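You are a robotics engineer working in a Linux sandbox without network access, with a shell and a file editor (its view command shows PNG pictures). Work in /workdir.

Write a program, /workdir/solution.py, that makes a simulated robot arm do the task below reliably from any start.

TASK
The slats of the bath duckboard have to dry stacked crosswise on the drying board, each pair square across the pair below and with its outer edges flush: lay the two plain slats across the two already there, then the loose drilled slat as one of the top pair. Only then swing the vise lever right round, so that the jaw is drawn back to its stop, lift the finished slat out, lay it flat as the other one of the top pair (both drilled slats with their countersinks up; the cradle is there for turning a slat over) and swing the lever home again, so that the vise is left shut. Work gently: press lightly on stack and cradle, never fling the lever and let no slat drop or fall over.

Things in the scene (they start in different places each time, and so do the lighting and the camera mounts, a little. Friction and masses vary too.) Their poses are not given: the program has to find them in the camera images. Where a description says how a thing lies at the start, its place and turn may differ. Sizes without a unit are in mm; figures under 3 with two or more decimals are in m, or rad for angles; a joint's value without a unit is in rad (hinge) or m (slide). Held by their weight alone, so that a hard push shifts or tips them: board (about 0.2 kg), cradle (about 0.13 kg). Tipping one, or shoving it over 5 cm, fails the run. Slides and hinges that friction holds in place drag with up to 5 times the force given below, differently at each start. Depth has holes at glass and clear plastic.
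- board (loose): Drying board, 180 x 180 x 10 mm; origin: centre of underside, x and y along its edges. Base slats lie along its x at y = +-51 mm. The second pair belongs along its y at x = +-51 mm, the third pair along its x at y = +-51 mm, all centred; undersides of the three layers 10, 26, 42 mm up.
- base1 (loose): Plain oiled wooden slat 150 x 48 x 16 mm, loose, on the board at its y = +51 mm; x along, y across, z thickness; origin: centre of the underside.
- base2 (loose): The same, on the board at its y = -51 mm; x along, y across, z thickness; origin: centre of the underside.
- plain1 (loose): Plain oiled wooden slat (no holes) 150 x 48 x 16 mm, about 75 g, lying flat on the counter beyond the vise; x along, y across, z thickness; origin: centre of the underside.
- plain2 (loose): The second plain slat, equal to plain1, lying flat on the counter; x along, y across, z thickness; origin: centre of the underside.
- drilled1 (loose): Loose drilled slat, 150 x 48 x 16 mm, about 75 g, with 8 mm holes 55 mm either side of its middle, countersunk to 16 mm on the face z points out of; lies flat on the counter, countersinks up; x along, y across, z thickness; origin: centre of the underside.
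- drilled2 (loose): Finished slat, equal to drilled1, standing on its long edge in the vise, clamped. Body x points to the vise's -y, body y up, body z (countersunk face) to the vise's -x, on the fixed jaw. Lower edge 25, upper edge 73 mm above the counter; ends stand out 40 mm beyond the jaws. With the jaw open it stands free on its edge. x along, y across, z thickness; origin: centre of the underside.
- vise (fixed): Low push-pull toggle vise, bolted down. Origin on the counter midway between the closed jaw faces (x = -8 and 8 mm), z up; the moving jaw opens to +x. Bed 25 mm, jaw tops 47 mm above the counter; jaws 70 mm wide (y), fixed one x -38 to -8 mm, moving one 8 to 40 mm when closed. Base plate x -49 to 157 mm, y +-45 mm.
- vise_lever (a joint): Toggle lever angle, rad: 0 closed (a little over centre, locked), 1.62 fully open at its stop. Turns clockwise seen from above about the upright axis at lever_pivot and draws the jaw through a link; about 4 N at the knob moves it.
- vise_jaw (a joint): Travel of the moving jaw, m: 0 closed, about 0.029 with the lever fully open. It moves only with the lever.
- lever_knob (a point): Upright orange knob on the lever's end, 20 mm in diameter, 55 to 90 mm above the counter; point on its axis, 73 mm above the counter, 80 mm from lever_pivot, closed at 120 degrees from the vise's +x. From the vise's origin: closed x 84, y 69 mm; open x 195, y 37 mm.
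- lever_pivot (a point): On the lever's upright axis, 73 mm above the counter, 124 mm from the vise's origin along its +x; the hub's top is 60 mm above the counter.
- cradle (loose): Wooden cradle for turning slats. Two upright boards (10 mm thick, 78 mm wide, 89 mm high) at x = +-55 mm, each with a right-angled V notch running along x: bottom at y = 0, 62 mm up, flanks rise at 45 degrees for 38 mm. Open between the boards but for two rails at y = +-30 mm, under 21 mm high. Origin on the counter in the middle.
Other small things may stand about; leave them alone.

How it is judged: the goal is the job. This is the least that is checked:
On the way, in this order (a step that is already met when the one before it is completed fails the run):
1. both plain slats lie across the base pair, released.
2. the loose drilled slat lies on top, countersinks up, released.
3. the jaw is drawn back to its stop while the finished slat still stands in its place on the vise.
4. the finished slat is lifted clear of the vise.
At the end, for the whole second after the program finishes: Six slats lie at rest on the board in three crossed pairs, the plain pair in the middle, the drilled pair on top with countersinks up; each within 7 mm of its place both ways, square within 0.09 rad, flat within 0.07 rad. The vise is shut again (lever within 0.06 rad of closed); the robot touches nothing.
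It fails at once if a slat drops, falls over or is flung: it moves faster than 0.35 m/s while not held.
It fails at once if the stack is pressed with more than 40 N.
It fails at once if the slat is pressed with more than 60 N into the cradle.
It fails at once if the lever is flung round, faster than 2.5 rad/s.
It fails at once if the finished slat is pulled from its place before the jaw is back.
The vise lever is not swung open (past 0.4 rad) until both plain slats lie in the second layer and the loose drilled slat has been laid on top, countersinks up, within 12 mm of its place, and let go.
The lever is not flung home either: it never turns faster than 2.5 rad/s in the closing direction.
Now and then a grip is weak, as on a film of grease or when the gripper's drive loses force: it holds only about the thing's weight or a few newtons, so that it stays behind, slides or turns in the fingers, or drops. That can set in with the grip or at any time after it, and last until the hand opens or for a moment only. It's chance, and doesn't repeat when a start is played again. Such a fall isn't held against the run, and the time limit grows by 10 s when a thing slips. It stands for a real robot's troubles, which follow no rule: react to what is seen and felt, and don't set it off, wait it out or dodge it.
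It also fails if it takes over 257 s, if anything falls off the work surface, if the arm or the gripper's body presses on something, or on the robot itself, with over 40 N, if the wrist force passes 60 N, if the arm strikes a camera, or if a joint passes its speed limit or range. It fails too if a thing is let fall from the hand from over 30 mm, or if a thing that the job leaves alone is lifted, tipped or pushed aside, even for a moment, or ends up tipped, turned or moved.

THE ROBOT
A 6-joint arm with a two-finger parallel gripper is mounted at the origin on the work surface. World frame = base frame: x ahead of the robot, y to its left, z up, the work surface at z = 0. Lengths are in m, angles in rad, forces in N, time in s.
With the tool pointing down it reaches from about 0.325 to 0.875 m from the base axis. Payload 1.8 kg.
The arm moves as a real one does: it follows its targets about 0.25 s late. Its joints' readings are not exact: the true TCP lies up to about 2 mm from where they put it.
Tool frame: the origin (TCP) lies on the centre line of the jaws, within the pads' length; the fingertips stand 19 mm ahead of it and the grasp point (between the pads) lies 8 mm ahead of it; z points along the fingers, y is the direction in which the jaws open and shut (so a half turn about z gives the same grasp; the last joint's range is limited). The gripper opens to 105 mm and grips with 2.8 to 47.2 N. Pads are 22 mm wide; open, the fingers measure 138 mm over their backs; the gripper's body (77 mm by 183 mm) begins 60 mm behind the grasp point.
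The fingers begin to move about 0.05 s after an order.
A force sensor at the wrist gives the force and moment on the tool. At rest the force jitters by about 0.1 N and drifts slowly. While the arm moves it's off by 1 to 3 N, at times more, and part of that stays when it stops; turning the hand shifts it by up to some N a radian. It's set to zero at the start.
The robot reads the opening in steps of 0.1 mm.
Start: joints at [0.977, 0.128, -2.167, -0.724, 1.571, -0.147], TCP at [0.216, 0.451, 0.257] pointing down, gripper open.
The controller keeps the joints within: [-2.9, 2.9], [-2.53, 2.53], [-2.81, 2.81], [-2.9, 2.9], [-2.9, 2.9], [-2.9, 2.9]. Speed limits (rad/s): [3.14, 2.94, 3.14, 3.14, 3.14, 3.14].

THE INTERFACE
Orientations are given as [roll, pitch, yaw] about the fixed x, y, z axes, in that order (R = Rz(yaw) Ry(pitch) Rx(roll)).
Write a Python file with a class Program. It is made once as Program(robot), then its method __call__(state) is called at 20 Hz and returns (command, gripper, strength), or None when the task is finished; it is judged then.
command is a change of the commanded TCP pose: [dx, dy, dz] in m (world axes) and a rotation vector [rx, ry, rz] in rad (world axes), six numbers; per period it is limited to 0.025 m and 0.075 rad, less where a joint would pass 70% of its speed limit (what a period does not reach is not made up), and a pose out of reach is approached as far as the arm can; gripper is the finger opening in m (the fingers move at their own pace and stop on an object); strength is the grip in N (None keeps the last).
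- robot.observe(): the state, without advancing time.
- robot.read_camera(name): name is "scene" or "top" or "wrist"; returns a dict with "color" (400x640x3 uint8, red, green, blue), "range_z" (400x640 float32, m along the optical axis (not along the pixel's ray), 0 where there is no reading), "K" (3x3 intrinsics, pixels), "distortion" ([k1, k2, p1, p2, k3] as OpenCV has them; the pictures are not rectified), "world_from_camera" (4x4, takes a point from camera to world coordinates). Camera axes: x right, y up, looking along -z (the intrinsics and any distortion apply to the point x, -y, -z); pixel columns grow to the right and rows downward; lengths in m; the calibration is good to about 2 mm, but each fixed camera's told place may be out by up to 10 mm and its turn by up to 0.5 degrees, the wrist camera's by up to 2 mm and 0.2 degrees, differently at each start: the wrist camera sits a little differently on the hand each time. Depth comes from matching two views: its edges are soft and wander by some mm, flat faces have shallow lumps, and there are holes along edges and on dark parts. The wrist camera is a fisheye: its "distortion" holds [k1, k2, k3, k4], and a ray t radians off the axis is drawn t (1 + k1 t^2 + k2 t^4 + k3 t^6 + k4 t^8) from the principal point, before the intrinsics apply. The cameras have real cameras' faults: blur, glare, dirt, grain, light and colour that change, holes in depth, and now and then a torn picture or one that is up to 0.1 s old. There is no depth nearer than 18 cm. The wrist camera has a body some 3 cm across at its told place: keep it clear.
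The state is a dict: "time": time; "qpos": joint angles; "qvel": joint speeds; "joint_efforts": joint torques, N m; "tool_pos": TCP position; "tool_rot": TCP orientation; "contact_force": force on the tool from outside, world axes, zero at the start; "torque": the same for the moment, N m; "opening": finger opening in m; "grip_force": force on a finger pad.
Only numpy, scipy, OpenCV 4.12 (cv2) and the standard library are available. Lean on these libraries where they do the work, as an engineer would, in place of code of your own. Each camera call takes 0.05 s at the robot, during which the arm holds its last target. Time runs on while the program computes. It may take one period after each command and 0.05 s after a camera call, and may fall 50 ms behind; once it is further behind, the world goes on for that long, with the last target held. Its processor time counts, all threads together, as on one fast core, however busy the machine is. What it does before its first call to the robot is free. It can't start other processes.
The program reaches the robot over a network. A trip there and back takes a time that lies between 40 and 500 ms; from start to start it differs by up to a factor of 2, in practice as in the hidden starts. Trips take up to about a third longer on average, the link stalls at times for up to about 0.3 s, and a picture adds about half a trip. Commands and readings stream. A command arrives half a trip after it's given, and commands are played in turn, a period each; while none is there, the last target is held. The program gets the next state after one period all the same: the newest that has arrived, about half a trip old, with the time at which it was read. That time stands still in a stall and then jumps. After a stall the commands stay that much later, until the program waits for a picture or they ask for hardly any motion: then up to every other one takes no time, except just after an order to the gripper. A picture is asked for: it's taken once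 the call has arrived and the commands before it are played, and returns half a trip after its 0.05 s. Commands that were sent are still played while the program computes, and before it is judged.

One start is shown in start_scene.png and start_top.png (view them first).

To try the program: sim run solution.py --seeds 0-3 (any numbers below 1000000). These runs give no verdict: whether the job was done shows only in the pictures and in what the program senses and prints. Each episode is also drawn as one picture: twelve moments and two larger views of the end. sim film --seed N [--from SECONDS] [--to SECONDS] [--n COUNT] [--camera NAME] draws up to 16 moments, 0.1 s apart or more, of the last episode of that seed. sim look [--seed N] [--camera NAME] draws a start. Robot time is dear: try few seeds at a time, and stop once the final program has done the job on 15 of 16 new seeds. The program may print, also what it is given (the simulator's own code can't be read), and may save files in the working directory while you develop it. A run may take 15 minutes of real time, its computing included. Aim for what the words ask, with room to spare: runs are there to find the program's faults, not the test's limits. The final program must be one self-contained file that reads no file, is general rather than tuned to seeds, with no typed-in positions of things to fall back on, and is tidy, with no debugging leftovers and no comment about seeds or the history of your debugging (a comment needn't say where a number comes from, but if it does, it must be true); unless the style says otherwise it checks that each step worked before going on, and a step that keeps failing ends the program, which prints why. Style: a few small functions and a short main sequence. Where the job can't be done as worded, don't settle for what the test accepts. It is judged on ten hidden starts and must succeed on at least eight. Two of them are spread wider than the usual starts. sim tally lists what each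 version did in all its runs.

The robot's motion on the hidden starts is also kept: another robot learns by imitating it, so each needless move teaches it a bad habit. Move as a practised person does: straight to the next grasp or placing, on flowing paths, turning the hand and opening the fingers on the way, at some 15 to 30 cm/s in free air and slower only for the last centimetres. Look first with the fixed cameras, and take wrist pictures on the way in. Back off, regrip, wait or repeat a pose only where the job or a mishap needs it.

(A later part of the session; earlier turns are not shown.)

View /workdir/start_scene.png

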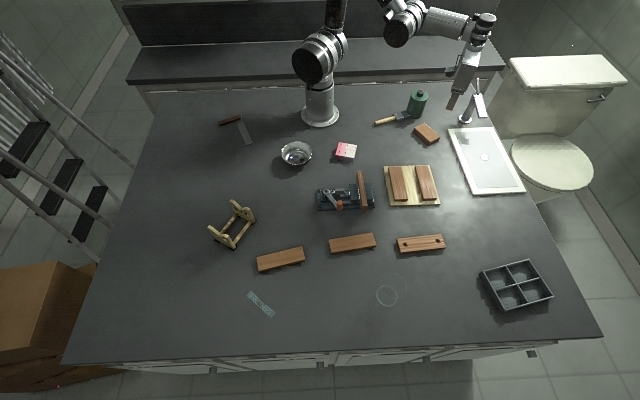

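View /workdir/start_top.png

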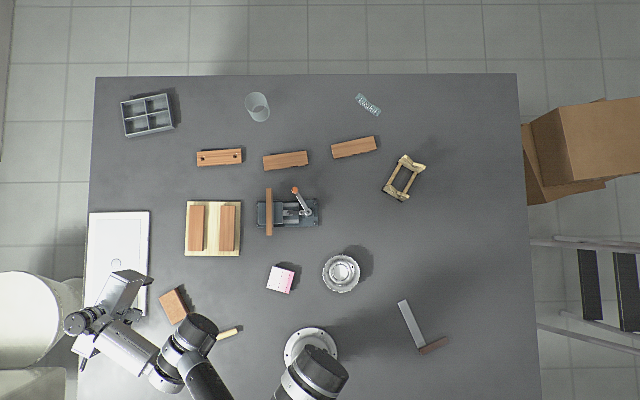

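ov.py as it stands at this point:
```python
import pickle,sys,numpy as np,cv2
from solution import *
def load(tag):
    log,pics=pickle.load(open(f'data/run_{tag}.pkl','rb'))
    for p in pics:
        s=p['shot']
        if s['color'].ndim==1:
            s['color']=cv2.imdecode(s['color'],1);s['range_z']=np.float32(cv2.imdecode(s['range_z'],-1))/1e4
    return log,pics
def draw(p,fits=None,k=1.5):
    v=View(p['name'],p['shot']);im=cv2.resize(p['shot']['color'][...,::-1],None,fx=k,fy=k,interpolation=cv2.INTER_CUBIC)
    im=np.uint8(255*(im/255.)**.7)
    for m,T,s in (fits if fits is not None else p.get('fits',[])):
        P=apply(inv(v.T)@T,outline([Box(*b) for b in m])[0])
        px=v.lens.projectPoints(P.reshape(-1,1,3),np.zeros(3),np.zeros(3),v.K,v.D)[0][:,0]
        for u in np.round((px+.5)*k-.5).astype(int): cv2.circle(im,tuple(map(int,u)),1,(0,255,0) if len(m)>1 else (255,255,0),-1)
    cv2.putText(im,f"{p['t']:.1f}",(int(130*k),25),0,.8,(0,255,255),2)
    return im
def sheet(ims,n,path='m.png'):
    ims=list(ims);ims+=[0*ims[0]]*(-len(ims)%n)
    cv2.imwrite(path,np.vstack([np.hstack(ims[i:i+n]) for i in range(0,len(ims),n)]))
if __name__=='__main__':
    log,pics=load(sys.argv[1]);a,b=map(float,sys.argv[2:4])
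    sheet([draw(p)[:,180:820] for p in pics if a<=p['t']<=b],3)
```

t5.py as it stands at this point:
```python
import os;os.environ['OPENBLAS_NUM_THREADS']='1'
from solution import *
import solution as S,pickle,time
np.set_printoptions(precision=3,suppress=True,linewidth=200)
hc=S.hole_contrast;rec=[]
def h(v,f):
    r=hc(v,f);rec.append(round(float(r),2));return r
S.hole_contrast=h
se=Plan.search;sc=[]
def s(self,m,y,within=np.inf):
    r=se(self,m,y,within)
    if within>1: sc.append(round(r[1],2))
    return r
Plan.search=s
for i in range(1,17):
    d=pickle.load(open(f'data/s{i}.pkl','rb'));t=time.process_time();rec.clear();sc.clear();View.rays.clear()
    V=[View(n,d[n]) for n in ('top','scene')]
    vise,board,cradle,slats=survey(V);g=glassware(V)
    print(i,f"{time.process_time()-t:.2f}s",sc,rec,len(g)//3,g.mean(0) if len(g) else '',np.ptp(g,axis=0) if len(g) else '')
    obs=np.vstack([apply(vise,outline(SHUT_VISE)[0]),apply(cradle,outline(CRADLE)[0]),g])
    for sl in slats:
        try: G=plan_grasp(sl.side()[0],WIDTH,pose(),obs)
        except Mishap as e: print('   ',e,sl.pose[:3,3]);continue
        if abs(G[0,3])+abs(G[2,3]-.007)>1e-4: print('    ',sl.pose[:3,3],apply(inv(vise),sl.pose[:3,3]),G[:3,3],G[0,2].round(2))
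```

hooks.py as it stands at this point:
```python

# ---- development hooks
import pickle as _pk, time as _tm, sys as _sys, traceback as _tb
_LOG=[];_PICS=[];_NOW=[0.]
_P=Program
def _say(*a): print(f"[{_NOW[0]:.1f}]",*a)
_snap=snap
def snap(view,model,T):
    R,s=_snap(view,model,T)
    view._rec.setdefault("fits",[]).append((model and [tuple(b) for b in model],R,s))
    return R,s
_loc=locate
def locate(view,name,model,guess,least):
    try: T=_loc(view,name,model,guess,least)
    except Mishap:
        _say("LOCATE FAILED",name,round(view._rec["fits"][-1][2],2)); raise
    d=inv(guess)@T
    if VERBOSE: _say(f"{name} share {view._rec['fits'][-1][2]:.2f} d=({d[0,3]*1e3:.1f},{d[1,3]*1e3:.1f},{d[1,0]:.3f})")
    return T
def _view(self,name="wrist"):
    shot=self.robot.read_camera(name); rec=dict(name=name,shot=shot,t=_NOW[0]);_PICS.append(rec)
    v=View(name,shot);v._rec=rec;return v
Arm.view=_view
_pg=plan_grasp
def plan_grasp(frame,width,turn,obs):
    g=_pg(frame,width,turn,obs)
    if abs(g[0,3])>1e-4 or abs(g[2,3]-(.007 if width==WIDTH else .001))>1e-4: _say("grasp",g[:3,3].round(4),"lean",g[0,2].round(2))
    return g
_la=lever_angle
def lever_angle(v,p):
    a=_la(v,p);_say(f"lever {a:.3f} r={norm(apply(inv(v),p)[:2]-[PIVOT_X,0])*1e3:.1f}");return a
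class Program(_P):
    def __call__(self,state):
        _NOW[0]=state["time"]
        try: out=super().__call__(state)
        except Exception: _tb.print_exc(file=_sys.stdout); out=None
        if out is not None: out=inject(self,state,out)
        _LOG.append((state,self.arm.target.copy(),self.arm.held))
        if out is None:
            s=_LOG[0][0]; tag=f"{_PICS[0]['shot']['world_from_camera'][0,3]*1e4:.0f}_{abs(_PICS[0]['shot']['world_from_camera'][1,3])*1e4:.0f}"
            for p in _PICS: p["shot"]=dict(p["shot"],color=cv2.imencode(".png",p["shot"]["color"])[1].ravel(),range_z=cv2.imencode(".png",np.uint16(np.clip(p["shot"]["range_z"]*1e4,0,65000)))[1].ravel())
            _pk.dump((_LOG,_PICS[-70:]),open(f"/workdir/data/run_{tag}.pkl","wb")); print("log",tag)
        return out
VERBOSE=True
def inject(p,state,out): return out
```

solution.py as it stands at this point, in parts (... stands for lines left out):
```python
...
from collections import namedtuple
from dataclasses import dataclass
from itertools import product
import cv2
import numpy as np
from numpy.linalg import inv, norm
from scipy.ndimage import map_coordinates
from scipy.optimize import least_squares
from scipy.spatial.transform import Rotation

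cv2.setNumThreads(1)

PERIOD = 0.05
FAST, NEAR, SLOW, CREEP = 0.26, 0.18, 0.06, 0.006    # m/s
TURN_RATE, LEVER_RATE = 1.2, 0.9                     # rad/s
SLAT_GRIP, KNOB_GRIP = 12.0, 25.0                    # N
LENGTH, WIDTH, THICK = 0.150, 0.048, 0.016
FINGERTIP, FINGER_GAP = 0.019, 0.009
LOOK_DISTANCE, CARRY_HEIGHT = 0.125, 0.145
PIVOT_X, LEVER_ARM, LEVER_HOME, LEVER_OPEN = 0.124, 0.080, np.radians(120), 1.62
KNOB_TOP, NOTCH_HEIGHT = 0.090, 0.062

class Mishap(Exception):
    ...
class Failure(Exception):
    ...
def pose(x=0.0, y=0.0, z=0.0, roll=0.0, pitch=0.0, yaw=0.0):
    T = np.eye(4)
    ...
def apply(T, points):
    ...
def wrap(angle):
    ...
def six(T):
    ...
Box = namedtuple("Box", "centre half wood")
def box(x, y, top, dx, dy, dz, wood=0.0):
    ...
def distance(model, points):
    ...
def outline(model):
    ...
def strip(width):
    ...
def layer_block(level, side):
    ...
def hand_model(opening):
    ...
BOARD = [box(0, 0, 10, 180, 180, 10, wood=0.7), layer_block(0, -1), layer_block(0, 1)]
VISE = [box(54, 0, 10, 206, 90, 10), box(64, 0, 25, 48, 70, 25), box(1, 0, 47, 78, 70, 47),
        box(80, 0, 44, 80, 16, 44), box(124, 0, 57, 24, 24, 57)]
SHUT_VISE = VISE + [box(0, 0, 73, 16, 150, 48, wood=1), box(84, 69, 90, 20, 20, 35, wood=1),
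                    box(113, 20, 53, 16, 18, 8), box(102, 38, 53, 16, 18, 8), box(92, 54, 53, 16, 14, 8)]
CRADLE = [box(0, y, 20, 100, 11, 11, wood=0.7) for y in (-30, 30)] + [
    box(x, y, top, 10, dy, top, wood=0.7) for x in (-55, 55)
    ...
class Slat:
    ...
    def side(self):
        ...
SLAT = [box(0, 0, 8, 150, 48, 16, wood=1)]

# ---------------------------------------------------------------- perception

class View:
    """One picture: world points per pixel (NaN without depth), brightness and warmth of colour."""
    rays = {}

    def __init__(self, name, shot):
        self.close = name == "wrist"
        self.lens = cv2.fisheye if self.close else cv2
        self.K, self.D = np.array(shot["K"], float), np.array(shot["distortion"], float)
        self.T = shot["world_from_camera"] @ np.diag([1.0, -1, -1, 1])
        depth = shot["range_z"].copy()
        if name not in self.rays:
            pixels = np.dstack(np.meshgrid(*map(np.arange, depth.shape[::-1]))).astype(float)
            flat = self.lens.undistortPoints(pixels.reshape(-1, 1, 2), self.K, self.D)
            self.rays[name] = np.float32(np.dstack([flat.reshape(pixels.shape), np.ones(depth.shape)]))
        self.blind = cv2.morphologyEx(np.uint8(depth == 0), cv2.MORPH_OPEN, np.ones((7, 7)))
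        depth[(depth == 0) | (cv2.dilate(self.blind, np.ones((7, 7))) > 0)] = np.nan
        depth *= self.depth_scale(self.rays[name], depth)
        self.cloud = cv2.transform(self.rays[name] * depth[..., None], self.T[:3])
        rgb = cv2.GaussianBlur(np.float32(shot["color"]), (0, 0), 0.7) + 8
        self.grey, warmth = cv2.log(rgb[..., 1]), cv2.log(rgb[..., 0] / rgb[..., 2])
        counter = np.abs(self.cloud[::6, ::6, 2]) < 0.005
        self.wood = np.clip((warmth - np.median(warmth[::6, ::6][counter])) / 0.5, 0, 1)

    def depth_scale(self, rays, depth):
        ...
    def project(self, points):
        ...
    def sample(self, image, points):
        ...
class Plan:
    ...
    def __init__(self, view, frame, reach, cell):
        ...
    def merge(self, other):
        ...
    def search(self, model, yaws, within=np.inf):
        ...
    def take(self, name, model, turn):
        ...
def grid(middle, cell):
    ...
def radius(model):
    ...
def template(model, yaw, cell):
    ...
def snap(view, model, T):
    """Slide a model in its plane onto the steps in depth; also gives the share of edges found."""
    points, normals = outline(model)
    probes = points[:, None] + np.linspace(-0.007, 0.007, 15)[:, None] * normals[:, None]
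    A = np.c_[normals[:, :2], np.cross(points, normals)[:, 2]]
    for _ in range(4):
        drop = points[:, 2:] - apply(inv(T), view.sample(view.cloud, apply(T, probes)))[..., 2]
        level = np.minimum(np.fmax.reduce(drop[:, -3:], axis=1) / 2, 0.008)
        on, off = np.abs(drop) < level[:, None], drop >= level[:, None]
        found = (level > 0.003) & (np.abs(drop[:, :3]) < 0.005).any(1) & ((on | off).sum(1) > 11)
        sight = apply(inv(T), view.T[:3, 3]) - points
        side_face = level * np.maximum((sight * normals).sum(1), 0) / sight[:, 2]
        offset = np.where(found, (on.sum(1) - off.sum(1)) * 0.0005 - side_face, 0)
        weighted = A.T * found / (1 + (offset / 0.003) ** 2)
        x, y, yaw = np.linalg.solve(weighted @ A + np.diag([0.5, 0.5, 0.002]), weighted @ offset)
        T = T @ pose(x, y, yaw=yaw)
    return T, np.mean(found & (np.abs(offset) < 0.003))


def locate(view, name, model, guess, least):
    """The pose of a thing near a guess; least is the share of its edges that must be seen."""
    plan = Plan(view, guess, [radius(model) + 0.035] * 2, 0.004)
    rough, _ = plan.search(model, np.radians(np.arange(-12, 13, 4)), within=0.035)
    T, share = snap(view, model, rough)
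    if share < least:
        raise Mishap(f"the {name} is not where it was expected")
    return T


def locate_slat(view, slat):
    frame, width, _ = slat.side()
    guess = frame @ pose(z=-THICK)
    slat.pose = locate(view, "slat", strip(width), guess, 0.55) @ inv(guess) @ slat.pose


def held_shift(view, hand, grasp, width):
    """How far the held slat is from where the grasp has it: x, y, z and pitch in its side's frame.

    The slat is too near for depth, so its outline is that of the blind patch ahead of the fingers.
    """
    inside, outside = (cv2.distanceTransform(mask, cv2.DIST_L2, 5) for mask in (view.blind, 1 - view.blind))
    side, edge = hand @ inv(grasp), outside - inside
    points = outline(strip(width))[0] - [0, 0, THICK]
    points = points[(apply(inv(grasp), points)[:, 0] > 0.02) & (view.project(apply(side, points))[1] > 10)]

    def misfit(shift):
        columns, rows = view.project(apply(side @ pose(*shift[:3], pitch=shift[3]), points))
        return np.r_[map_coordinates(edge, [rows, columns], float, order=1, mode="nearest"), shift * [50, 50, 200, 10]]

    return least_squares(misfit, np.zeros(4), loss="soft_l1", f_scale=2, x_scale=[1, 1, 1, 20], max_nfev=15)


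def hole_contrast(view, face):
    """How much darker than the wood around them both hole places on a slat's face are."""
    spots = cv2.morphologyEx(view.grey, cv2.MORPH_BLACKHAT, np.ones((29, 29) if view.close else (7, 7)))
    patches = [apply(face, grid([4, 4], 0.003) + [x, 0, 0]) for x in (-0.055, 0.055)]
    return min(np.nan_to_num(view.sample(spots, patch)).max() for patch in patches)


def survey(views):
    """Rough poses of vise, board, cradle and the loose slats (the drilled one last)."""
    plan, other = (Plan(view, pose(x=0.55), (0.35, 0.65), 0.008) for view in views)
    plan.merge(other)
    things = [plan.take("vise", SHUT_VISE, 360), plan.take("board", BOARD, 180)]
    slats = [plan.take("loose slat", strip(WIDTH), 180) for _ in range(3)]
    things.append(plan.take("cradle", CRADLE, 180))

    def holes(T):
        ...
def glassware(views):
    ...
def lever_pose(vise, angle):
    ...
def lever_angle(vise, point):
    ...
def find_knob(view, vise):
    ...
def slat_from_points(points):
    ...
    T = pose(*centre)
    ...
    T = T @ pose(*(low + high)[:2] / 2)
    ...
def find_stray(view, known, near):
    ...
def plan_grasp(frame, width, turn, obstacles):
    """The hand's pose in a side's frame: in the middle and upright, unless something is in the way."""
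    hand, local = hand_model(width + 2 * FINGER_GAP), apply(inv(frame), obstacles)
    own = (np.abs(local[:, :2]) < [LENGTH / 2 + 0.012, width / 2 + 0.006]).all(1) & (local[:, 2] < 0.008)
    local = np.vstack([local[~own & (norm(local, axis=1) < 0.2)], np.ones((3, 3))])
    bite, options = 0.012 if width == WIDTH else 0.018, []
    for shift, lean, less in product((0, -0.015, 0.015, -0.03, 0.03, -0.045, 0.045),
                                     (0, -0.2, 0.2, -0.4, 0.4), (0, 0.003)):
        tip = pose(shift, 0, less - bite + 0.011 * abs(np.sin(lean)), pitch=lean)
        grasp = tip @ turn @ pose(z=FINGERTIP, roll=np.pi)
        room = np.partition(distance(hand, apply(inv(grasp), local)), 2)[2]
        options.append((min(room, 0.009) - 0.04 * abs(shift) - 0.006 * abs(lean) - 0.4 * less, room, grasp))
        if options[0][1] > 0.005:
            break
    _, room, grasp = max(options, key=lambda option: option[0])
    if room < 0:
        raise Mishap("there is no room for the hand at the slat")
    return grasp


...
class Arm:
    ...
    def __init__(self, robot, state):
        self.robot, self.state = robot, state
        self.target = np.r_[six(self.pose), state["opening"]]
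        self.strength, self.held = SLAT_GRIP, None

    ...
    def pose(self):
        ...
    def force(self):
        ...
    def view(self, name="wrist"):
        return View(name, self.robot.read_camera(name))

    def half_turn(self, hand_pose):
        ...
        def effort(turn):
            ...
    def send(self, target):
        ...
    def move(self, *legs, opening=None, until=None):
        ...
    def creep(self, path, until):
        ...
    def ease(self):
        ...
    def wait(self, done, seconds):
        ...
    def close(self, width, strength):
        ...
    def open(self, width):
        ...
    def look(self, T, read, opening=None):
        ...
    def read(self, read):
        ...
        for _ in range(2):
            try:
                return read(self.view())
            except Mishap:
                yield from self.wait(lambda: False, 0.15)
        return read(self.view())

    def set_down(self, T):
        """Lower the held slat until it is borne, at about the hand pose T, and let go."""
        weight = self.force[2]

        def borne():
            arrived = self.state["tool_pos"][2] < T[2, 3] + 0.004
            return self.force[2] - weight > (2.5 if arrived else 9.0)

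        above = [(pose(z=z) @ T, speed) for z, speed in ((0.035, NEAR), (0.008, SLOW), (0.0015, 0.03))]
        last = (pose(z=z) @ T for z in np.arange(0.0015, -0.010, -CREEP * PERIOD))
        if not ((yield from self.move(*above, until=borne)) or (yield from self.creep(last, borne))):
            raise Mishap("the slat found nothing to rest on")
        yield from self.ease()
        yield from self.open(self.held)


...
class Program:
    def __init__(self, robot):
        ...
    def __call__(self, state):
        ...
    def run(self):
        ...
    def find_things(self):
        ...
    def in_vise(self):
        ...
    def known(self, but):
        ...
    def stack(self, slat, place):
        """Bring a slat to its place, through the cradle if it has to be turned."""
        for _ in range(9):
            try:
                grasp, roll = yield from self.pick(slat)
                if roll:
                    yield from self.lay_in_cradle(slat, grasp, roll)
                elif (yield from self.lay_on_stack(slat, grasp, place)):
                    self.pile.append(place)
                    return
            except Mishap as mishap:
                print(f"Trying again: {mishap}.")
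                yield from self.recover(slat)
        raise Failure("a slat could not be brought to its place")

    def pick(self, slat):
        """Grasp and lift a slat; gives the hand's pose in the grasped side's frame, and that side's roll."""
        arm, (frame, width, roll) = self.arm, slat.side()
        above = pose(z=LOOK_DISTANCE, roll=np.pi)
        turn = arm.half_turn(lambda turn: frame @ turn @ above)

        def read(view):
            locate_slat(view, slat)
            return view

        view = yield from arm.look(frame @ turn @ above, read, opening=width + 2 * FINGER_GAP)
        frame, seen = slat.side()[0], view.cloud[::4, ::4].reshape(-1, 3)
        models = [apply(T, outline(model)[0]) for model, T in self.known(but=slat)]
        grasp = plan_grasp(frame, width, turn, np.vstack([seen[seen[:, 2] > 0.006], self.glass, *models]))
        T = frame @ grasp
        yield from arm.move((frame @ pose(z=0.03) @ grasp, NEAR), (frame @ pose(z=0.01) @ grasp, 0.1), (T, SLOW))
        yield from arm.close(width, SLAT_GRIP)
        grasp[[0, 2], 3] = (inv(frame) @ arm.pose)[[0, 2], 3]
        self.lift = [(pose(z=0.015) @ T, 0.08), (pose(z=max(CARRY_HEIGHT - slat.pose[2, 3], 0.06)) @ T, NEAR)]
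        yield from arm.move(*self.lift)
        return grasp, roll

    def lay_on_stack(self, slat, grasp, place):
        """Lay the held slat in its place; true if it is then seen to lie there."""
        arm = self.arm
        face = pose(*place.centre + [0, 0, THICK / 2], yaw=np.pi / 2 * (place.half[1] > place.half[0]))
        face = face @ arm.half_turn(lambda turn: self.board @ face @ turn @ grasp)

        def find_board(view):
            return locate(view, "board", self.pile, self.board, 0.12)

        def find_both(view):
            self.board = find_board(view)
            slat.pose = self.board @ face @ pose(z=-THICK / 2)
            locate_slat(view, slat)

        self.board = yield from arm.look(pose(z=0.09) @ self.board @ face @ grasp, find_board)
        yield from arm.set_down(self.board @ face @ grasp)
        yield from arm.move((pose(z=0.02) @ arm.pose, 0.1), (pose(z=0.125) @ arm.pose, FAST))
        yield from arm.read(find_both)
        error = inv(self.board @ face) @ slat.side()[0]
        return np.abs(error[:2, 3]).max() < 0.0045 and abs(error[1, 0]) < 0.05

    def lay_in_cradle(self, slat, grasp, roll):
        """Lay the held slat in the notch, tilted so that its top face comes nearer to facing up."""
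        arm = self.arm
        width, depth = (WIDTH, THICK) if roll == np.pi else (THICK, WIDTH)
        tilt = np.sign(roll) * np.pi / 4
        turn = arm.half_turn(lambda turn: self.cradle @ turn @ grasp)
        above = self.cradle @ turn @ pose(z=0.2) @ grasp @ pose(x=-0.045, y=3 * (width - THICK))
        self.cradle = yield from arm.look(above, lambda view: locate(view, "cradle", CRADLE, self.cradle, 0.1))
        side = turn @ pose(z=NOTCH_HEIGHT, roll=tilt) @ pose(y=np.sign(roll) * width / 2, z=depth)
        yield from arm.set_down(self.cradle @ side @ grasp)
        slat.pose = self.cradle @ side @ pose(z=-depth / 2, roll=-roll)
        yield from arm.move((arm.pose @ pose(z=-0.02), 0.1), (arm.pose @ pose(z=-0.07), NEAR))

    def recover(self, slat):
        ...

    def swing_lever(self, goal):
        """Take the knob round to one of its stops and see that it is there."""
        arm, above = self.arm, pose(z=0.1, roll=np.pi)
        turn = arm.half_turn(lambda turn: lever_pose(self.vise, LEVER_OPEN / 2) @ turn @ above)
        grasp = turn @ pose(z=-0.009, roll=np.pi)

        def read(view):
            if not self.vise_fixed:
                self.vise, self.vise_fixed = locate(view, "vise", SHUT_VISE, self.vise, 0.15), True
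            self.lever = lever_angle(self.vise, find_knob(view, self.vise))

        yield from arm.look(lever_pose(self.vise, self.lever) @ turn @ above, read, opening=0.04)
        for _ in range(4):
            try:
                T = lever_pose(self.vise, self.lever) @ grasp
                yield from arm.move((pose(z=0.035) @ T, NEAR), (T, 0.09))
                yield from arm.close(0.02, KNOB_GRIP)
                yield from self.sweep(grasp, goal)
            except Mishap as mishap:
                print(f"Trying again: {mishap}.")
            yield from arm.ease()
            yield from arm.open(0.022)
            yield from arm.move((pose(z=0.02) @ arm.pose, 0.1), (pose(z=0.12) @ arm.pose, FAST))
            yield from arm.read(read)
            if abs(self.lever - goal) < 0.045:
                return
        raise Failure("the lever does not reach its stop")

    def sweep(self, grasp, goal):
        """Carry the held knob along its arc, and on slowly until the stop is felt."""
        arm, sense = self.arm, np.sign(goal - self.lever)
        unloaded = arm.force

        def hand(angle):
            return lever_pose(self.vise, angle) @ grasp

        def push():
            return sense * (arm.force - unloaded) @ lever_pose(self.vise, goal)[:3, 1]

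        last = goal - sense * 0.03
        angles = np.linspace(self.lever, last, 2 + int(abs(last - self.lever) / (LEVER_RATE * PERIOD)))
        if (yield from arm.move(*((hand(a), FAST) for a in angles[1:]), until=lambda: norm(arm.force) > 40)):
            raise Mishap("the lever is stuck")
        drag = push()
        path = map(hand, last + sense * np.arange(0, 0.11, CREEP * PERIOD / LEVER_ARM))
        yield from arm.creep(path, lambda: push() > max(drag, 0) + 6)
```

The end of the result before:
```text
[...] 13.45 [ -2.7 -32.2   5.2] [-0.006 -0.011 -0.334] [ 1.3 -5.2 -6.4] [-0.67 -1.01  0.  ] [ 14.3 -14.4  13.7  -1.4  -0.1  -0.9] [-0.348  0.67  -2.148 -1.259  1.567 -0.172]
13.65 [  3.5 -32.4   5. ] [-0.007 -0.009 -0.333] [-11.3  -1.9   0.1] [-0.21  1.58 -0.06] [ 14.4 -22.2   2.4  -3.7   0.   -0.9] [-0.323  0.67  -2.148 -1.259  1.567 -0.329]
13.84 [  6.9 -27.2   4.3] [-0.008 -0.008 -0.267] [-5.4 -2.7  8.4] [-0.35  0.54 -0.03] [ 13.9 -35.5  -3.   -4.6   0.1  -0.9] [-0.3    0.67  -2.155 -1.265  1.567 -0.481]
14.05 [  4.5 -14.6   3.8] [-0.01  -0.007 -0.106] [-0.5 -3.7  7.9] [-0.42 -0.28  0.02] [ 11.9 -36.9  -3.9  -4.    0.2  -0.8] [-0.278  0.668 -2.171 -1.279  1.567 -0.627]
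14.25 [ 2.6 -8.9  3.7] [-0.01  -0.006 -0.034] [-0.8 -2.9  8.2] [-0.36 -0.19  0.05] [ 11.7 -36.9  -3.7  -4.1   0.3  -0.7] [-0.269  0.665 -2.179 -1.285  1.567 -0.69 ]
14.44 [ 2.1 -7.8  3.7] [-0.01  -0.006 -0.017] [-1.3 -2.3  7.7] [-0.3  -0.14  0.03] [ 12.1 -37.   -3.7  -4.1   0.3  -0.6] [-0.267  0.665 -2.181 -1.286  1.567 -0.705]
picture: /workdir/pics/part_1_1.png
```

```bash
cd /workdir; cat > ed.py <<'E'
s=open('solution.py').read()
def rep(a,b):
    global s
    assert s.count(a)==1,(s.count(a),a)
    s=s.replace(a,b)
def between(a,b,new):
    global s
    i=s.index(a);j=s.index(b,i) if b else len(s);s=s[:i]+new+s[j:]
def save(): open('solution.py','w').write(s)
E
python3 - <<'E'
from ed import *
rep("SLAT_GRIP, KNOB_GRIP = 12.0, 25.0                    # N","SLAT_GRIP, KNOB_GRIP = 12.0, 10.0                    # N; light, so that the pads slide before anything is strained")
rep("def __init__(self, name, shot):","def __init__(self, name, shot, offset=0.0):")
rep('shot["world_from_camera"] @ np.diag','shot["world_from_camera"] @ pose(x=offset) @ np.diag')
rep("axis=1) / 2, 0.008)","axis=1) / 2, 0.02)")
rep("    T, share = snap(view, model, rough)\n","    T, share = max((snap(view, model, start) for start in (rough, guess)), key=lambda fit: fit[1])\n")
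rep("guess, 0.55) @","guess, 0.45) @")
between("def held_shift(","def hole_contrast(",'''def held_shift(view, hand, grasp, width):
    """How far the held slat is from where the grasp has it, in its side's frame; None if it is not there.

    The slat is too near for depth, so its outline is that of the blind patch ahead of the fingers.
    """
    inside, outside = (cv2.distanceTransform(mask, cv2.DIST_L2, 5) for mask in (view.blind, 1 - view.blind))
    side, edge = hand @ inv(grasp), outside - inside
    points = outline(strip(width))[0] - [0, 0, THICK]
    points = points[(apply(inv(grasp), points)[:, 0] > 0.02) & (view.project(apply(side, points))[1] > 10)]

    def misfit(shift):
        pixels = view.project(apply(side, points + shift))[::-1]
        return np.r_[map_coordinates(edge, pixels, float, order=1, mode="nearest"), 100 * shift]

    fit = least_squares(misfit, np.zeros(3), loss="soft_l1", f_scale=2, max_nfev=15)
    return fit.x if np.mean(np.abs(fit.fun[:-3]) < 4) > 0.7 else None


def countersunk(view, face):
    """Whether the wood just round both holes is shaded otherwise than the grain beside it."""
    turns = np.linspace(0, 2 * np.pi, 40, endpoint=False)
    ring = 0.0064 * np.c_[np.cos(turns), np.sin(turns), 0 * turns]
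    rims, *grain = (view.sample(view.grey, apply(face, np.vstack([ring + [x, 0, 0], ring - [x, 0, 0]])))
                    for x in (0.055, 0.038, 0.034))
    return np.nanmedian(np.abs(rims - np.mean(grain, axis=0))) > 0.08


''')
rep('''        room = np.partition(distance(hand, apply(inv(grasp), local)), 2)[2]
        options.append((min(room, 0.009) - 0.04 * abs(shift) - 0.006 * abs(lean) - 0.4 * less, room, grasp))
        if options[0][1] > 0.005:''','''        room = min(np.partition(distance(hand, apply(inv(grasp), local)), 2)[2],
                   apply(frame @ grasp, corners)[:, 2].min() + 0.004)
        options.append((min(room, 0.007) - 0.07 * abs(shift) - 0.004 * abs(lean) - 0.3 * less, room, grasp))
        if options[0][1] > 0.005:''')
rep("    bite, options =","    corners = np.vstack([b.centre + b.half * list(product((-1, 1), repeat=3)) for b in hand])\n    bite, options =")
rep("        self.strength, self.held = SLAT_GRIP, None\n","""        self.strength = SLAT_GRIP
        self.held = None            # width of what is between the fingers
        self.camera_offset = 0.0    # of the wrist camera from its told place, along the jaws
""")
rep("return View(name, self.robot.read_camera(name))",'return View(name, self.robot.read_camera(name), self.camera_offset if name == "wrist" else 0.0)')
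rep("""        self.target = np.r_[six(self.pose), state["opening"]]
""","""        self.target = np.r_[six(self.pose), state["opening"]]
        self.camera_mount = inv(self.pose) @ robot.read_camera("wrist")["world_from_camera"]
""")
between("    def set_down(","# -------",'''    def sits_well(self, view, grasp):
        """Whether the held slat is still as it was grasped; small shifts are taken into account."""
        shift = held_shift(view, view.told @ inv(self.camera_mount), grasp, self.held)
        if shift is None or abs(shift[0]) > 0.012 or abs(shift[2]) > 0.008:
            return False
        if self.held == WIDTH:
            grasp[0, 3] -= shift[0]
            self.camera_offset -= 0.7 * shift[1] * grasp[1, 1]    # the jaws centre the slat
        return True

    def set_down(self, T, sure=True):
        """Lower the held slat until it is borne, at about the hand pose T, and let go."""
        weight = self.force[2]

        def borne():
            arrived = self.state["tool_pos"][2] < T[2, 3] + 0.004
            return self.force[2] - weight > (2.5 if arrived else 9.0)

        speeds = (NEAR, SLOW, 0.03) if sure else (0.04, 0.02, 0.02)
        above = [(pose(z=z) @ T, speed) for z, speed in zip((0.035, 0.008, 0.001), speeds)]
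        last = (pose(z=z) @ T for z in np.arange(0.001, -0.010, -CREEP * PERIOD))
        rests = (yield from self.move(*above, until=borne)) or (yield from self.creep(last, borne))
        yield from self.ease()
        yield from self.open(self.held)
        if not rests:
            raise Mishap("the slat found nothing to rest on")


''')
rep('''        self.T = shot["world_from_camera"] @ pose''','''        self.told = shot["world_from_camera"]
        self.T = self.told @ pose''')
rep('''                    self.pile.append(place)
''','''                    self.pile.append(place._replace(centre=apply(inv(self.board), slat.pose[:3, 3])))
''')
rep('''                print(f"Trying again: {mishap}.")
                yield from self.recover(slat)''','''                if self.arm.held:
                    raise Failure(mishap) from None
                print(f"Trying again: {mishap}.")
                yield from self.recover(slat)''')
between("        def read(view):\n            locate_slat","    def lay_on_stack",'''        def read(view):
            locate_slat(view, slat)
            if slat.tumbled and slat.drilled and width == WIDTH and countersunk(view, slat.side()[0]) != (roll == 0):
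                slat.pose = slat.pose @ pose(roll=np.pi)
            return view

        hover = frame @ turn @ above
        hover[2, 3] = max(hover[2, 3], 0.14)
        view = yield from arm.look(hover, read, opening=width + 2 * FINGER_GAP)
        if slat.side()[1] != width:
            return (yield from self.pick(slat))
        (frame, _, roll), seen = slat.side(), view.cloud[::4, ::4].reshape(-1, 3)
        models = [apply(T, outline(model)[0]) for model, T in self.known(but=slat)]
        grasp = plan_grasp(frame, width, turn, np.vstack([seen[seen[:, 2] > 0.006], self.glass, *models]))
        T = frame @ grasp
        yield from arm.move((frame @ pose(z=0.03) @ grasp, NEAR), (frame @ pose(z=0.01) @ grasp, 0.1), (T, SLOW))
        yield from arm.close(width, SLAT_GRIP)
        grasp[[0, 2], 3] = (inv(frame) @ arm.pose)[[0, 2], 3]
        rise = max(CARRY_HEIGHT - slat.pose[2, 3], 0.07)
        yield from arm.move((pose(z=0.015) @ T, 0.08), (pose(z=rise) @ T, NEAR))
        if not (yield from arm.read(lambda view: arm.sits_well(view, grasp))):
            yield from arm.set_down(T, sure=False)
            raise Mishap("the slat shifted in the fingers")
        return grasp, roll

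''')
rep('''        def find_board(view):
            return locate(view, "board", self.pile, self.board, 0.12)

        def find_both(view):
            self.board = find_board(view)
''','''        def before(view):
            self.board = locate(view, "board", self.pile, self.board, 0.1)
            return arm.sits_well(view, grasp)

        def after(view):
            self.board = locate(view, "board", self.pile, self.board, 0.1)
''')
rep('''        self.board = yield from arm.look(pose(z=0.09) @ self.board @ face @ grasp, find_board)
        yield from arm.set_down(self.board @ face @ grasp)
''','''        sure = yield from arm.look(self.board @ pose(*-place.centre[:2] / 2, 0.09) @ face @ grasp, before)
        yield from arm.set_down(self.board @ face @ grasp, sure)
''')
rep("arm.read(find_both)","arm.read(after)")
rep('''        above = self.cradle @ turn @ pose(z=0.2) @ grasp @ pose(x=-0.045, y=3 * (width - THICK))
        self.cradle = yield from arm.look(above, lambda view: locate(view, "cradle", CRADLE, self.cradle, 0.1))
''','''
        def before(view):
            self.cradle = locate(view, "cradle", CRADLE, self.cradle, 0.1)
            return arm.sits_well(view, grasp)

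        aside = pose(x=-0.045, y=3 * (width - THICK))    # so that the held slat does not hide the cradle
        sure = yield from arm.look(self.cradle @ turn @ pose(z=0.19) @ grasp @ aside, before)
''')
rep("arm.set_down(self.cradle @ side @ grasp)","arm.set_down(self.cradle @ side @ grasp, sure)")
between("        last = goal - sense",None,'''        def at_stop():
            return push() > max(drag, 0) + 5 or sense * (lever_angle(self.vise, arm.state["tool_pos"]) - goal) > 0.05

        angles = np.linspace(self.lever, goal, 2 + int(abs(goal - self.lever) / (LEVER_RATE * PERIOD)))
        if (yield from arm.move(*((hand(a), FAST) for a in angles[1:]), until=lambda: norm(arm.force) > 40)):
            raise Mishap("the lever is stuck")
        drag = push()
        yield from arm.creep(map(hand, goal + sense * np.arange(0, 0.2, 2 * CREEP * PERIOD / LEVER_ARM)), at_stop)
''')
save()
h=open('hooks.py').read()
h=h.replace("v=View(name,shot);","v=View(name,shot,self.camera_offset if name=='wrist' else 0.);")
h=h.replace('''def lever_angle(v,p):
    a=_la(v,p);_say(f"lever {a:.3f} r={norm(apply(inv(v),p)[:2]-[PIVOT_X,0])*1e3:.1f}");return a''','''_fk=find_knob
def find_knob(view,v):
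    p=_fk(view,v);_say(f"lever {_la(v,p):.3f} r={norm(apply(inv(v),p)[:2]-[PIVOT_X,0])*1e3:.1f}");return p
_hs=held_shift
def held_shift(*a):
    r=_hs(*a)
    if VERBOSE or r is None or abs(r).max()>.004: _say("held",None if r is None else (r*1e3).round(1))
    return r
_cs=countersunk
def countersunk(*a):
    r=_cs(*a);_say("countersunk",r);return r
_fs=find_stray
def find_stray(view,*a):
    r=_fs(view,*a);_say("stray",view._rec["name"],None if r is None else (r[:3,3].round(3),r[2,:3].round(2)));return r''')
h=h.replace('''def snap(view,model,T):
    R,s=_snap(view,model,T)
    view._rec.setdefault("fits",[]).append((model and [tuple(b) for b in model],R,s))
    return R,s''','''_S=[]
def snap(view,model,T):
    R,s=_snap(view,model,T);_S.append(([tuple(b) for b in model],R,s))
    if len(_S)==2: view._rec.setdefault("fits",[]).append(max(_S,key=lambda f:f[2]));_S.clear()
    return R,s''')
open('hooks.py','w').write(h)
E
cat > t8.py <<'E'
from ov import *
import re
log,pics=load('3864_447')
src=open('solution.py').read();f=src[src.index('def countersunk'):src.index('def hole_contrast')].replace('> 0.08','');exec(f)
for p in pics:
    for m,T,s in p.get('fits',[]):
        m=[Box(*b) for b in m];v=View('wrist',p['shot']);T2,s2=snap(v,m,T);print('   ',round(p['t'],1),len(m),((inv(T)@T2)[:2,3]*1e3).round(1),round(s,2),round(s2,2),countersunk(v,T2@pose(z=THICK)) if len(m)==1 else '')
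E
python3 t8.py; python3 t5.py | grep '^  '; cat solution.py hooks.py > dev.py; sim run dev.py --seeds 1,6
```

```text
    3.4 1 [0.4 0.1] 1.0 1.0 0.016542434692382812
    7.9 3 [-0.6 -0.1] 0.51 0.51 
    11.3 3 [-0.1 -0.2] 0.65 0.64 
    11.3 1 [ 0.4 -0.2] 1.0 1.0 0.01644456386566162
    14.8 1 [0.6 0.2] 1.0 1.0 0.0201491117477417
    21.4 4 [-0. -0.] 0.31 0.31 
    24.7 4 [ 0.  -0.2] 0.45 0.45 
    24.7 1 [0.3 0.2] 0.99 1.0 0.034085988998413086
    27.6 1 [0.7 0.2] 1.0 1.0 0.46824026107788086
    33.6 5 [-0.2 -0.2] 0.26 0.26 
    37.1 5 [-0.1 -0.1] 0.39 0.39 
    37.1 1 [0.5 0.3] 1.0 1.0 0.3404233455657959
    39.8 10 [-0.1  0.3] 0.48 0.49 
    48.5 1 [-0.7 -0. ] 0.93 0.94 0.01899862289428711
    53.7 12 [-0.   0.1] 0.52 0.51 
    59.3 1 [-0.4 -1.6] 0.83 0.85 0.4386342763900757
    65.4 6 [-0.   0.1] 0.25 0.25 
    68.8 6 [-0.2  0.1] 0.3 0.29 
    68.8 1 [-0.7 -0.1] 0.98 0.99 0.41197526454925537
     [0.594 0.06  0.008] [-0.051  0.105  0.008] [-0.022  0.     0.01 ] 0.39
     [ 0.538 -0.244  0.008] [0.322 0.154 0.008] [0.022 0.    0.01 ] -0.39
     [0.67  0.204 0.008] [-0.208  0.216  0.008] [0.004 0.    0.009] -0.2
     [ 0.67  -0.072  0.008] [0.056 0.112 0.008] [-0.052  0.     0.01 ] 0.39
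     [ 0.714 -0.028  0.008] [0.079 0.173 0.008] [0.007 0.    0.01 ] -0.39
     [ 0.634 -0.328  0.008] [0.368 0.072 0.008] [-0.007  0.     0.01 ] 0.39
     [ 0.714 -0.064  0.008] [0.104 0.152 0.008] [-0.007  0.     0.01 ] 0.39
     [0.566 0.06  0.008] [0.08  0.128 0.008] [-0.022  0.     0.01 ] 0.39
     [ 0.678 -0.132  0.008] [0.12  0.168 0.008] [-0.007  0.     0.01 ] 0.39
     [ 0.698 -0.08   0.008] [0.048 0.112 0.008] [0.03 0.   0.01] 0.0
seed 1: ran (115.93 s, 0.88 s of it while the program computed)
  peaks (forces smoothed over 0.04 s; joint_speed as a share of its limit): {'wrist_N': 22.24, 'joint_speed': 0.48}
  printed:
    [3.4] slat share 0.96 d=(-4.9,3.4,-0.098)
    [6.5] held [-0.3  1.4 -0.2]
    [8.2] board share 0.40 d=(-3.0,-7.6,-0.011)
    [8.2] held [0.2 1.  0.5]
    [11.6] board share 0.58 d=(0.5,0.6,-0.000)
    [11.6] slat share 1.00 d=(-0.3,0.5,-0.001)
    [14.8] slat share 0.95 d=(-4.8,-2.7,0.030)
    [17.9] held [-0.4 -0.3 -0.7]
    [21.2] board share 0.31 d=(-0.4,-0.2,-0.002)
    [21.2] held [0.2 0.5 1. ]
    [24.8] board share 0.45 d=(0.2,-0.2,0.002)
    [24.8] slat share 0.96 d=(0.3,-0.3,-0.002)
    [26.9] slat share 0.94 d=(-6.9,1.7,-0.034)
    [26.9] grasp [0.0374 0.     0.0098] lean -0.39
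    [30.1] held [11.7 -0.3  1.5]
    [32.6] board share 0.44 d=(-0.2,1.1,0.001)
    [32.6] held [0.  0.2 0.8]
    [35.9] board share 0.45 d=(-0.1,0.1,-0.001)
    [35.9] slat share 0.99 d=(-10.4,1.3,-0.004)
    [37.1] slat share 1.00 d=(0.0,0.2,0.001)
    [37.1] grasp [0.0038 0.     0.0088] lean -0.2
    [39.9] held [ 3.5 -0.1  1.6]
    [40.9] board share 0.35 d=(0.2,-0.3,0.001)
    [40.9] held [ 0.1 -0.   0.9]
    [44.4] board share 0.42 d=(-0.2,0.2,-0.002)
    [44.4] slat share 0.99 d=(-1.7,0.9,0.004)
    [46.7] vise share 0.48 d=(6.5,2.7,-0.064)
    [46.7] lever 0.002 r=82.3
    [52.6] lever 1.609 r=81.7
    [54.4] slat share 0.94 d=(1.1,-0.8,-0.002)
    [57.3] held [-1.2 -1.5 12.2]
    Trying again: the slat shifted in the fingers.
    [61.5] stray wrist (array([0.476, 0.02 , 0.049]), array([-0.  ,  1.  ,  0.02]))
    [62.5] slat share 0.95 d=(0.1,0.0,-0.001)
    [65.3] held [-1.6 -1.1  9.8]
    Trying again: the slat shifted in the fingers.
    [71.1] stray wrist (array([0.477, 0.021, 0.049]), array([-0.  ,  1.  , -0.01]))
    [72.0] slat share 0.96 d=(0.8,-0.0,-0.002)
    [74.8] held [-1.5 -1.9 12.6]
    Trying again: the slat shifted in the fingers.
    [80.5] stray wrist (array([0.478, 0.023, 0.049]), array([-0.  ,  1.  ,  0.04]))
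    [81.4] slat share 0.93 d=(0.4,0.5,0.005)
    [84.3] held [-1.5 -0.6  4.9]
    [86.6] cradle share 0.51 d=(-0.1,2.5,0.003)
    [86.6] held [-1.3 -1.4 10. ]
    [94.4] slat share 0.83 d=(0.5,-3.5,0.012)
    [94.4] countersunk True
    [97.2] held [-1.9  0.2  7.3]
    [101.0] board share 0.24 d=(0.3,0.1,0.003)
    [101.0] held [-0.   0.1  4.7]
    [104.8] board share 0.31 d=(-0.3,-0.2,0.002)
    [104.8] slat share 0.96 d=(-0.7,-1.6,-0.004)
    [108.0] lever 1.604 r=81.1
    [114.0] lever -0.002 r=81.7
    Done: the slats are stacked and the vise is shut.
    log 3689_149
seed 6: ran (149.97 s, 1.26 s of it while the program computed)
  peaks (forces smoothed over 0.04 s; joint_speed as a share of its limit): {'wrist_N': 26.9, 'joint_speed': 0.5}
  printed:
    [4.3] slat share 1.00 d=(-0.1,-3.0,0.054)
    [4.3] grasp [0.03 0.   0.01] lean 0.0
    Trying again: it slipped from the fingers.
    [8.3] stray wrist (array([ 0.673, -0.071,  0.008]), array([ 0.  , -0.01,  1.  ]))
    [9.4] slat share 1.00 d=(-0.7,0.5,-0.003)
    [9.4] grasp [0.03 0.   0.01] lean 0.0
    [12.4] held [ 2.6 -0.   0.8]
    [15.4] board share 0.46 d=(7.6,1.3,-0.041)
    [15.4] held [-0.4  0.4  0.9]
    [18.9] board share 0.51 d=(0.1,-0.1,-0.001)
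    [18.9] slat share 1.00 d=(-1.1,-0.4,0.001)
    [22.8] slat share 1.00 d=(4.3,-1.8,0.017)
    [25.8] held [ 0.6 -0.2  2.5]
    [29.4] board share 0.29 d=(-0.4,-0.4,0.003)
    [29.4] held [-0.1 -0.2  1.8]
    [32.7] board share 0.45 d=(-0.3,0.2,-0.005)
    [32.7] slat share 1.00 d=(0.4,-1.3,0.003)
    [34.6] slat share 0.99 d=(-1.2,-3.8,0.062)
    [37.6] held [ 1.  -0.1  3.1]
    [39.7] board share 0.27 d=(-0.2,0.3,0.005)
    [39.7] held [0.1 0.2 3.2]
    [43.0] board share 0.38 d=(0.0,0.1,-0.000)
    [43.0] slat share 0.99 d=(-1.4,0.6,-0.005)
    [45.8] vise share 0.53 d=(-3.5,3.7,-0.016)
    [45.8] lever -0.001 r=81.3
    [52.1] lever 1.617 r=81.8
    [53.9] slat share 0.85 d=(3.5,-0.4,-0.003)
    Trying again: it slipped from the fingers.
    [57.7] stray wrist (array([ 0.556, -0.016,  0.049]), array([ 0.  ,  1.  , -0.05]))
    [58.6] slat share 0.96 d=(-0.1,-0.1,-0.001)
    [58.6] grasp [0.    0.    0.004] lean 0.0
    [61.4] held [-0.7 -1.9 16.5]
    Trying again: the slat shifted in the fingers.
    [67.2] stray wrist (array([ 0.557, -0.015,  0.049]), array([0., 1., 0.]))
    [68.0] slat share 0.99 d=(1.1,0.2,-0.001)
    [71.0] held [-1.3 -1.7 15.5]
    Trying again: the slat shifted in the fingers.
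    [76.7] stray wrist (array([ 0.556, -0.014,  0.049]), array([0.  , 1.  , 0.04]))
    [77.6] slat share 0.92 d=(0.0,0.4,0.003)
    [80.5] held [-1.7 -1.  10. ]
    Trying again: the slat shifted in the fingers.
    [86.2] stray wrist (array([ 0.558, -0.015,  0.049]), array([ 0.  ,  1.  , -0.07]))
    [87.1] slat share 0.95 d=(0.9,-0.2,0.002)
    [87.1] grasp [0.    0.    0.004] lean 0.0
    [90.0] held [-1.6 -2.5 21.8]
    Trying again: the slat shifted in the fingers.
    [95.7] stray wrist (array([ 0.558, -0.014,  0.049]), array([-0.  ,  1.  ,  0.01]))
    [96.6] slat share 0.94 d=(-0.8,0.3,0.004)
    [99.6] held [-0.2 -1.7 15.2]
    Trying again: the slat shifted in the fingers.
    [105.9] stray wrist (array([ 0.559, -0.014,  0.049]), array([ 0.  ,  1.  , -0.03]))
    [106.8] slat share 0.95 d=(0.3,0.2,0.005)
    [109.6] held [-1.5 -1.8 16. ]
    Trying again: the slat shifted in the fingers.
    [115.3] stray wrist (array([ 0.56 , -0.013,  0.049]), array([-0.  ,  1.  ,  0.05]))
    [116.2] slat share 0.94 d=(-0.3,0.3,-0.002)
    [119.0] held [-0.5 -0.6  6.8]
    [121.1] cradle share 0.53 d=(3.5,-8.4,-0.068)
    [121.1] held [-0.9 -1.  12.6]
    [128.5] slat share 0.83 d=(2.5,-1.5,0.003)
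    [128.5] countersunk True
    [131.2] held [-3.  -0.1  2.3]
    [134.9] board share 0.21 d=(0.2,-0.7,0.003)
    [134.9] held [0.2 0.2 4.2]
    [138.5] board share 0.29 d=(0.2,-0.0,0.000)
    [138.5] slat share 0.98 d=(0.9,-0.9,-0.001)
    [142.0] lever 1.614 r=81.4
    [147.9] lever 0.003 r=81.4
    Done: the slats are stacked and the vise is shut.
    log 3648_313
seed 1 drawn, picture: /workdir/pics/film_24_1.png
seed 6 drawn, picture: /workdir/pics/film_24_6.png
2 run
```

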